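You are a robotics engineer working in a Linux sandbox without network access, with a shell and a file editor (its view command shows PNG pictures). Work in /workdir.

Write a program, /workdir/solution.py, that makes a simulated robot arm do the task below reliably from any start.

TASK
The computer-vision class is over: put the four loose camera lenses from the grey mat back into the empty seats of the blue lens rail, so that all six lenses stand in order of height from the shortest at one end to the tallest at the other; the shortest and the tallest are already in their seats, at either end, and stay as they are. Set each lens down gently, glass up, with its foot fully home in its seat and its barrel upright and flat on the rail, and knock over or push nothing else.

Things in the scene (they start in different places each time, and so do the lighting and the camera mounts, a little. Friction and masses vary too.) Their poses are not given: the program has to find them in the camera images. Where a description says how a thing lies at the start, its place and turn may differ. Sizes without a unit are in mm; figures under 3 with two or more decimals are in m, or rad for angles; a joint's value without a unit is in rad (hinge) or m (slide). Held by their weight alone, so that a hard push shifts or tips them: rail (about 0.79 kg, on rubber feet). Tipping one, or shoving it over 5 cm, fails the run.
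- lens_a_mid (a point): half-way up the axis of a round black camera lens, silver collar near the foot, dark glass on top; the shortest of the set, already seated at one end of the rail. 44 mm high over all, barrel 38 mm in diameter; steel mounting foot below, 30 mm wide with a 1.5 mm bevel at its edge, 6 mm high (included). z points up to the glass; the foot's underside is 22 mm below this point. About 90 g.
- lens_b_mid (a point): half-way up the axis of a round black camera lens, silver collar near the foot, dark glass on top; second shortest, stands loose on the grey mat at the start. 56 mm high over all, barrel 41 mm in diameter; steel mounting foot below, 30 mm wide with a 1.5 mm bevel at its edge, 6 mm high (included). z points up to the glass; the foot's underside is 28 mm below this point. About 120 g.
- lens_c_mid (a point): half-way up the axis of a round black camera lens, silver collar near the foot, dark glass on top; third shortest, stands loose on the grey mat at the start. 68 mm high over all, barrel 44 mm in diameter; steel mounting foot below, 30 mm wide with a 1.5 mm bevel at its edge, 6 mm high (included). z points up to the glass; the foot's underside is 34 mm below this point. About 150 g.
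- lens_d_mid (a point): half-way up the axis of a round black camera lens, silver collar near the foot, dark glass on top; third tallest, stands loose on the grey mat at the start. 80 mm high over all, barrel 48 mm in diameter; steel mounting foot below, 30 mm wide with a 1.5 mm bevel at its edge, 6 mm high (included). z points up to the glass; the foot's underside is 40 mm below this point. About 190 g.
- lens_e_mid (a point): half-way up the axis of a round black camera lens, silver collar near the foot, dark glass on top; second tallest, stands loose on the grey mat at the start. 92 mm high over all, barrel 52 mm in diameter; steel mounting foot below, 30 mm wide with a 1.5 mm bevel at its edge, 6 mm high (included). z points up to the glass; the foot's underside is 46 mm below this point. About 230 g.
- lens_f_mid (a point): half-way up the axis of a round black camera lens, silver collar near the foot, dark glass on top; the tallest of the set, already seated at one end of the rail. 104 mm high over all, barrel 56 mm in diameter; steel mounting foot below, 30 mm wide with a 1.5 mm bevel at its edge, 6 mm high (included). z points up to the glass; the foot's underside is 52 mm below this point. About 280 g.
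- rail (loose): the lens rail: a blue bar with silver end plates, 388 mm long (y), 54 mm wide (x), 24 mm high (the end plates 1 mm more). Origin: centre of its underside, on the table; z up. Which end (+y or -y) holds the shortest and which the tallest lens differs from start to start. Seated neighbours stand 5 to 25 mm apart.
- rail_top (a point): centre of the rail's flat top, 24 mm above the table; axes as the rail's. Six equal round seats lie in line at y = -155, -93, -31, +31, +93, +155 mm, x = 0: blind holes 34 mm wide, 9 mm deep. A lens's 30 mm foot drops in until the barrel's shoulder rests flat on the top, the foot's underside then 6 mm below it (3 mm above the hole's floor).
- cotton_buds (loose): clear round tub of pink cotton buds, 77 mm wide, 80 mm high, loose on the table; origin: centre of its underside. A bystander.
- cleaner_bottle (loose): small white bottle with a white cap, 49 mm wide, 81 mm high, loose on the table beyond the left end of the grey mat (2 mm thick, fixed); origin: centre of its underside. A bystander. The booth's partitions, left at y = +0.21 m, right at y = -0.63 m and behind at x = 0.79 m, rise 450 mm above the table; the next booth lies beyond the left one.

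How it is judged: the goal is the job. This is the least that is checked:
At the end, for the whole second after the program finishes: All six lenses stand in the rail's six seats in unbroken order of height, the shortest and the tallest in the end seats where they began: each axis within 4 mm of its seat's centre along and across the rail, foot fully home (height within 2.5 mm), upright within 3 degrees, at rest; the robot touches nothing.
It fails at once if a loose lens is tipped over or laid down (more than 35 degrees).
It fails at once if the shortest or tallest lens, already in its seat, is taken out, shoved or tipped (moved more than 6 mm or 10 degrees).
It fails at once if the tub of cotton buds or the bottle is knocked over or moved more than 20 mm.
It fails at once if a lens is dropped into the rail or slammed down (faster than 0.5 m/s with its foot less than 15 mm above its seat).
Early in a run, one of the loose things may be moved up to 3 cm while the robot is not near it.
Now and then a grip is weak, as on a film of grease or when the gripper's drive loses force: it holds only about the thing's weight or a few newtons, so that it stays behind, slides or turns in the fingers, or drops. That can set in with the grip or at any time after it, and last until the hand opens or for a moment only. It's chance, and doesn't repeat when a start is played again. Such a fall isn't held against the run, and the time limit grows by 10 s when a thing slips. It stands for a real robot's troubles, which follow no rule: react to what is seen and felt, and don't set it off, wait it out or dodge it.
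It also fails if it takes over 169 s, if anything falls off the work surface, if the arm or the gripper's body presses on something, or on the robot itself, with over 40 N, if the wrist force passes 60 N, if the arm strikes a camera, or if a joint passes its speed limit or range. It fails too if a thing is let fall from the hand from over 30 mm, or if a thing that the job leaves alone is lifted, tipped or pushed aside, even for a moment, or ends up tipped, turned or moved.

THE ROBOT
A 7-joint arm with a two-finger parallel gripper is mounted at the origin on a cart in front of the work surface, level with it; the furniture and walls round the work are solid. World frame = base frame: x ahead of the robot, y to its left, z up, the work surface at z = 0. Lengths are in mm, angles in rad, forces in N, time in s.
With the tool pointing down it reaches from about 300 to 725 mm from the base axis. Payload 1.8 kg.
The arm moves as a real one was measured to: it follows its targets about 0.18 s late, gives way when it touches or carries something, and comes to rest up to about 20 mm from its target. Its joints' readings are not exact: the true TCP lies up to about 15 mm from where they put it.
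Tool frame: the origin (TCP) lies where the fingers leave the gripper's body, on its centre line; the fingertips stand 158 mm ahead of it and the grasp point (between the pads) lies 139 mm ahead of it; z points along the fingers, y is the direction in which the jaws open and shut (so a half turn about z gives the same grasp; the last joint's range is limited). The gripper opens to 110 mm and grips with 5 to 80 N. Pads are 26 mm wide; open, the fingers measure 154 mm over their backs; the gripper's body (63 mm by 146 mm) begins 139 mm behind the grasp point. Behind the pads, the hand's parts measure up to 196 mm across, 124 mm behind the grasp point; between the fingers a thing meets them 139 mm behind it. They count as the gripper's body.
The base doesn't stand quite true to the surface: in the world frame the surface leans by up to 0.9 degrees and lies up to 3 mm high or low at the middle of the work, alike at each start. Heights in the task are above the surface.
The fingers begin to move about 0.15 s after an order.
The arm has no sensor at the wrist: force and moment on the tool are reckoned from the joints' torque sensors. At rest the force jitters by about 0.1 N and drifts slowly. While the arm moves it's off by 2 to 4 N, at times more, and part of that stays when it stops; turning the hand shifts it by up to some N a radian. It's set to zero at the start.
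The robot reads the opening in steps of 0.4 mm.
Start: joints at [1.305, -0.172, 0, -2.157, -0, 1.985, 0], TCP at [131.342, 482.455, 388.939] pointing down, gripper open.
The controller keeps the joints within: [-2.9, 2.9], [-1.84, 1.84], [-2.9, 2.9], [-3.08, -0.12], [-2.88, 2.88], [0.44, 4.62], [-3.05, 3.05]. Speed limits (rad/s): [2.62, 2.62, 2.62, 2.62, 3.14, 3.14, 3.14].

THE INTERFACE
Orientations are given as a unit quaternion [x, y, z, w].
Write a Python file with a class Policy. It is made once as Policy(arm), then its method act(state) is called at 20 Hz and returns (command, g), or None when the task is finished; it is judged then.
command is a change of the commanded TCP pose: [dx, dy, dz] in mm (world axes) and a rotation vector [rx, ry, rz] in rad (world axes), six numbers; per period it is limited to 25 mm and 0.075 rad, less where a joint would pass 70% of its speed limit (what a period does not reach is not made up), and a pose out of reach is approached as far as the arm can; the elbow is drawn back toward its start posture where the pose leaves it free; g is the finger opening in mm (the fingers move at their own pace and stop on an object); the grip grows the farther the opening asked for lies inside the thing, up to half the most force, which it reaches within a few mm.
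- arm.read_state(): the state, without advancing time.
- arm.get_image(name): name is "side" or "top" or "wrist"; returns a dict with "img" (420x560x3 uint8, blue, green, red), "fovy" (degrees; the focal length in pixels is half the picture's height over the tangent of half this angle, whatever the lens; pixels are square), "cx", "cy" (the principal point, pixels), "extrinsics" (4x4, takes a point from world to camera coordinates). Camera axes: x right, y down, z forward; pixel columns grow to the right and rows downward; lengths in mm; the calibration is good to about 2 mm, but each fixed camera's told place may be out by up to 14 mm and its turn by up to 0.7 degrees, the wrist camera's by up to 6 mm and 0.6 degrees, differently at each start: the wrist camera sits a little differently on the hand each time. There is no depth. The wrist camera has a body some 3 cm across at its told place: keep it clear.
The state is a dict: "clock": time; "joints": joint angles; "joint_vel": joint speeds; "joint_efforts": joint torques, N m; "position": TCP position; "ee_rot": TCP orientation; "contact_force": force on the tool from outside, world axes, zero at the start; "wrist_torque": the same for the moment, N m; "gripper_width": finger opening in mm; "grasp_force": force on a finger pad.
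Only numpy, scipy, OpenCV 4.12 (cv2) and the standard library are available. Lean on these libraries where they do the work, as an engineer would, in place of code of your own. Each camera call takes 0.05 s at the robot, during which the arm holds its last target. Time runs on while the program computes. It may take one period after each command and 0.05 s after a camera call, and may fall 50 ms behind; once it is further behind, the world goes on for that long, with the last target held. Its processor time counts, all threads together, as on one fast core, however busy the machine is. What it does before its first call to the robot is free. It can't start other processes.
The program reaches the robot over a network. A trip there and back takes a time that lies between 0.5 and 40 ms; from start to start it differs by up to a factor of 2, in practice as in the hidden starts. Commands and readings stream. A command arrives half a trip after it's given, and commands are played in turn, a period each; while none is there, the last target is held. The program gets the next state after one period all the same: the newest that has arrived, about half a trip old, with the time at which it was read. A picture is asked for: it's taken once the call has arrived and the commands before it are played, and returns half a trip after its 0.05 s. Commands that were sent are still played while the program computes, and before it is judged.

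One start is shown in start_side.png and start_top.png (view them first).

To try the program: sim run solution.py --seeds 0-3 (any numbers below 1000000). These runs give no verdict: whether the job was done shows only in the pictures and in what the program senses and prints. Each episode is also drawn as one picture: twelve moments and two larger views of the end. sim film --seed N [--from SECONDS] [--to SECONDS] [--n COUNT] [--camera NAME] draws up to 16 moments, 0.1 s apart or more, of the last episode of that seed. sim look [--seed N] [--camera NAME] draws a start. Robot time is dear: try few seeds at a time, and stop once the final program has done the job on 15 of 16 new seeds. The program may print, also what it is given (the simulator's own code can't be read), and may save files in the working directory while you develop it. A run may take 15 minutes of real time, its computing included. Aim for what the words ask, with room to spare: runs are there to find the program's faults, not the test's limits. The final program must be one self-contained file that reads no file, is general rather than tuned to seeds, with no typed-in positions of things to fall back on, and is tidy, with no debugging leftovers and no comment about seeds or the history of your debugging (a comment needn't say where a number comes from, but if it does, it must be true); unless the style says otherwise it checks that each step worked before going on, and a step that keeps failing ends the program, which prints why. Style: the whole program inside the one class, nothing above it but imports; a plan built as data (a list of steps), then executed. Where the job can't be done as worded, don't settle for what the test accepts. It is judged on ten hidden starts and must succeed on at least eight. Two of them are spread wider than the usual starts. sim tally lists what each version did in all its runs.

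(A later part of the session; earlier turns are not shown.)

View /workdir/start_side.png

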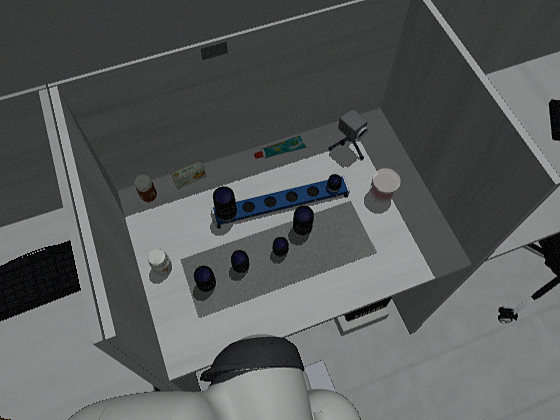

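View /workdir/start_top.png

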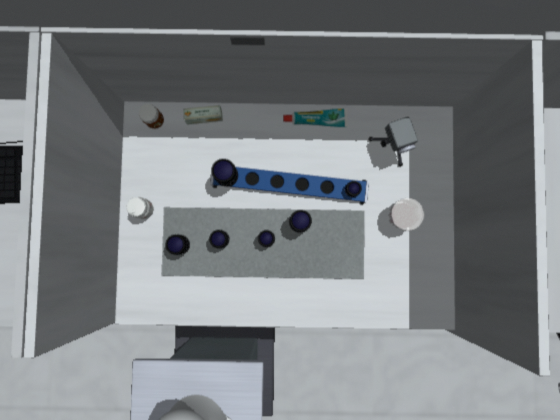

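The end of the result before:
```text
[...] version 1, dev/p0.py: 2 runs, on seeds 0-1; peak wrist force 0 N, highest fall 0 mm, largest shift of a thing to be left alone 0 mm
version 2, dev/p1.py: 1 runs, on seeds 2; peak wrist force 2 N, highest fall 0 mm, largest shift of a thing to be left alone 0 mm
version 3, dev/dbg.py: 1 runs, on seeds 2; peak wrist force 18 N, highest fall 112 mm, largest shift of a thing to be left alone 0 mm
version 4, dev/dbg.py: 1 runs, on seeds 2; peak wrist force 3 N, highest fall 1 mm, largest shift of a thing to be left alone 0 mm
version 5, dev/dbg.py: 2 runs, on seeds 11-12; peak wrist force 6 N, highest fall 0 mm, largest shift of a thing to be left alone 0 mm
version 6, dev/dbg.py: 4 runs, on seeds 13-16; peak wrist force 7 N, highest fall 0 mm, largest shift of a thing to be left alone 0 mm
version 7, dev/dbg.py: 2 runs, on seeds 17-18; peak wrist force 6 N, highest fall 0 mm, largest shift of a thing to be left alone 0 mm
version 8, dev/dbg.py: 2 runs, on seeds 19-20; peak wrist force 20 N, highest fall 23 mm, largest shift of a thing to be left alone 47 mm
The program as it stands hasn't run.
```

View /workdir/pics/part_0_19.png

```bash
cd /workdir && ls -t dev/logs | head; ls pics; sim --help 2>&1 | head -30
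```

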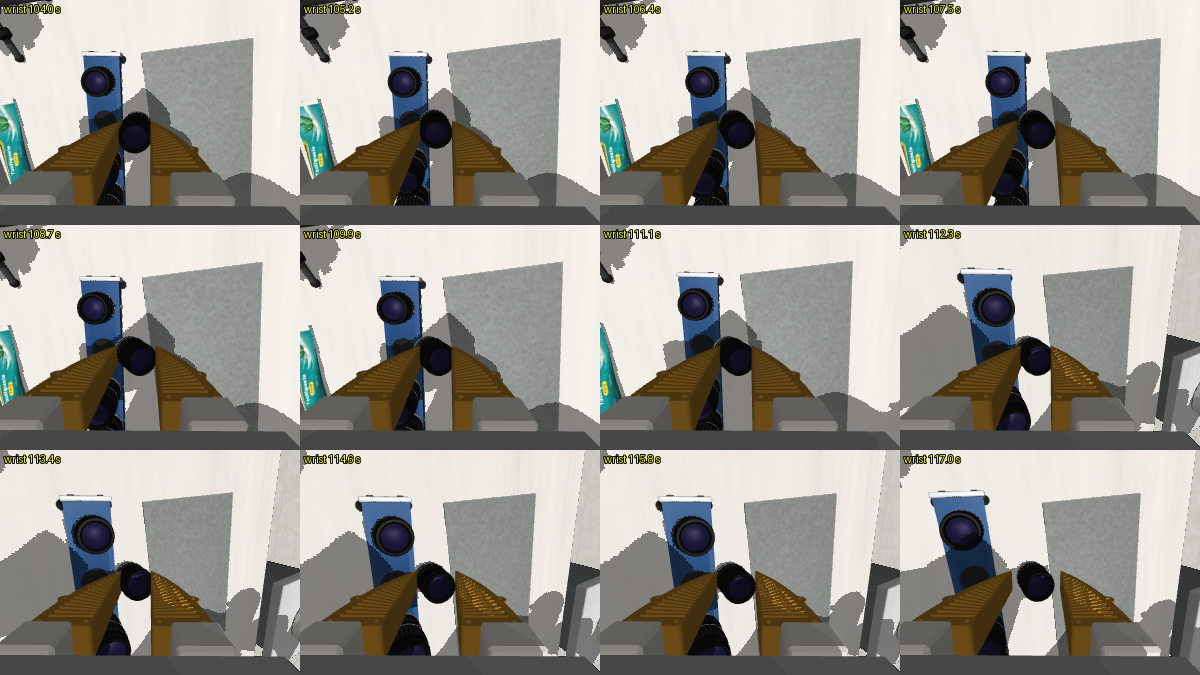

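```text
2239324.pk
2237496.pk
2233913.pk
2232631.pk
2229602.pk
2228248.pk
2228048.pk
2227931.pk
2223547.pk
2222346.pk
film_11_13.png
film_11_14.png
film_11_15.png
film_11_16.png
film_13_17.png
film_13_18.png
film_15_19.png
film_15_20.png
film_3_2.png
film_4_2.png
film_5_2.png
film_7_11.png
film_7_12.png
look_1.png
look_10.png
look_11.png
look_12.png
look_13.png
look_14.png
look_15.png
look_16.png
look_17.png
look_18.png
look_19.png
look_2.png
look_20.png
look_21.png
look_3.png
look_4.png
look_5.png
look_6.png
look_7.png
look_8.png
look_9.png
part_0_19.png
usage: sim [-h] {run,look,film,tally} ...

positional arguments:
  {run,look,film,tally}

options:
  -h, --help            show this help message and exit
```

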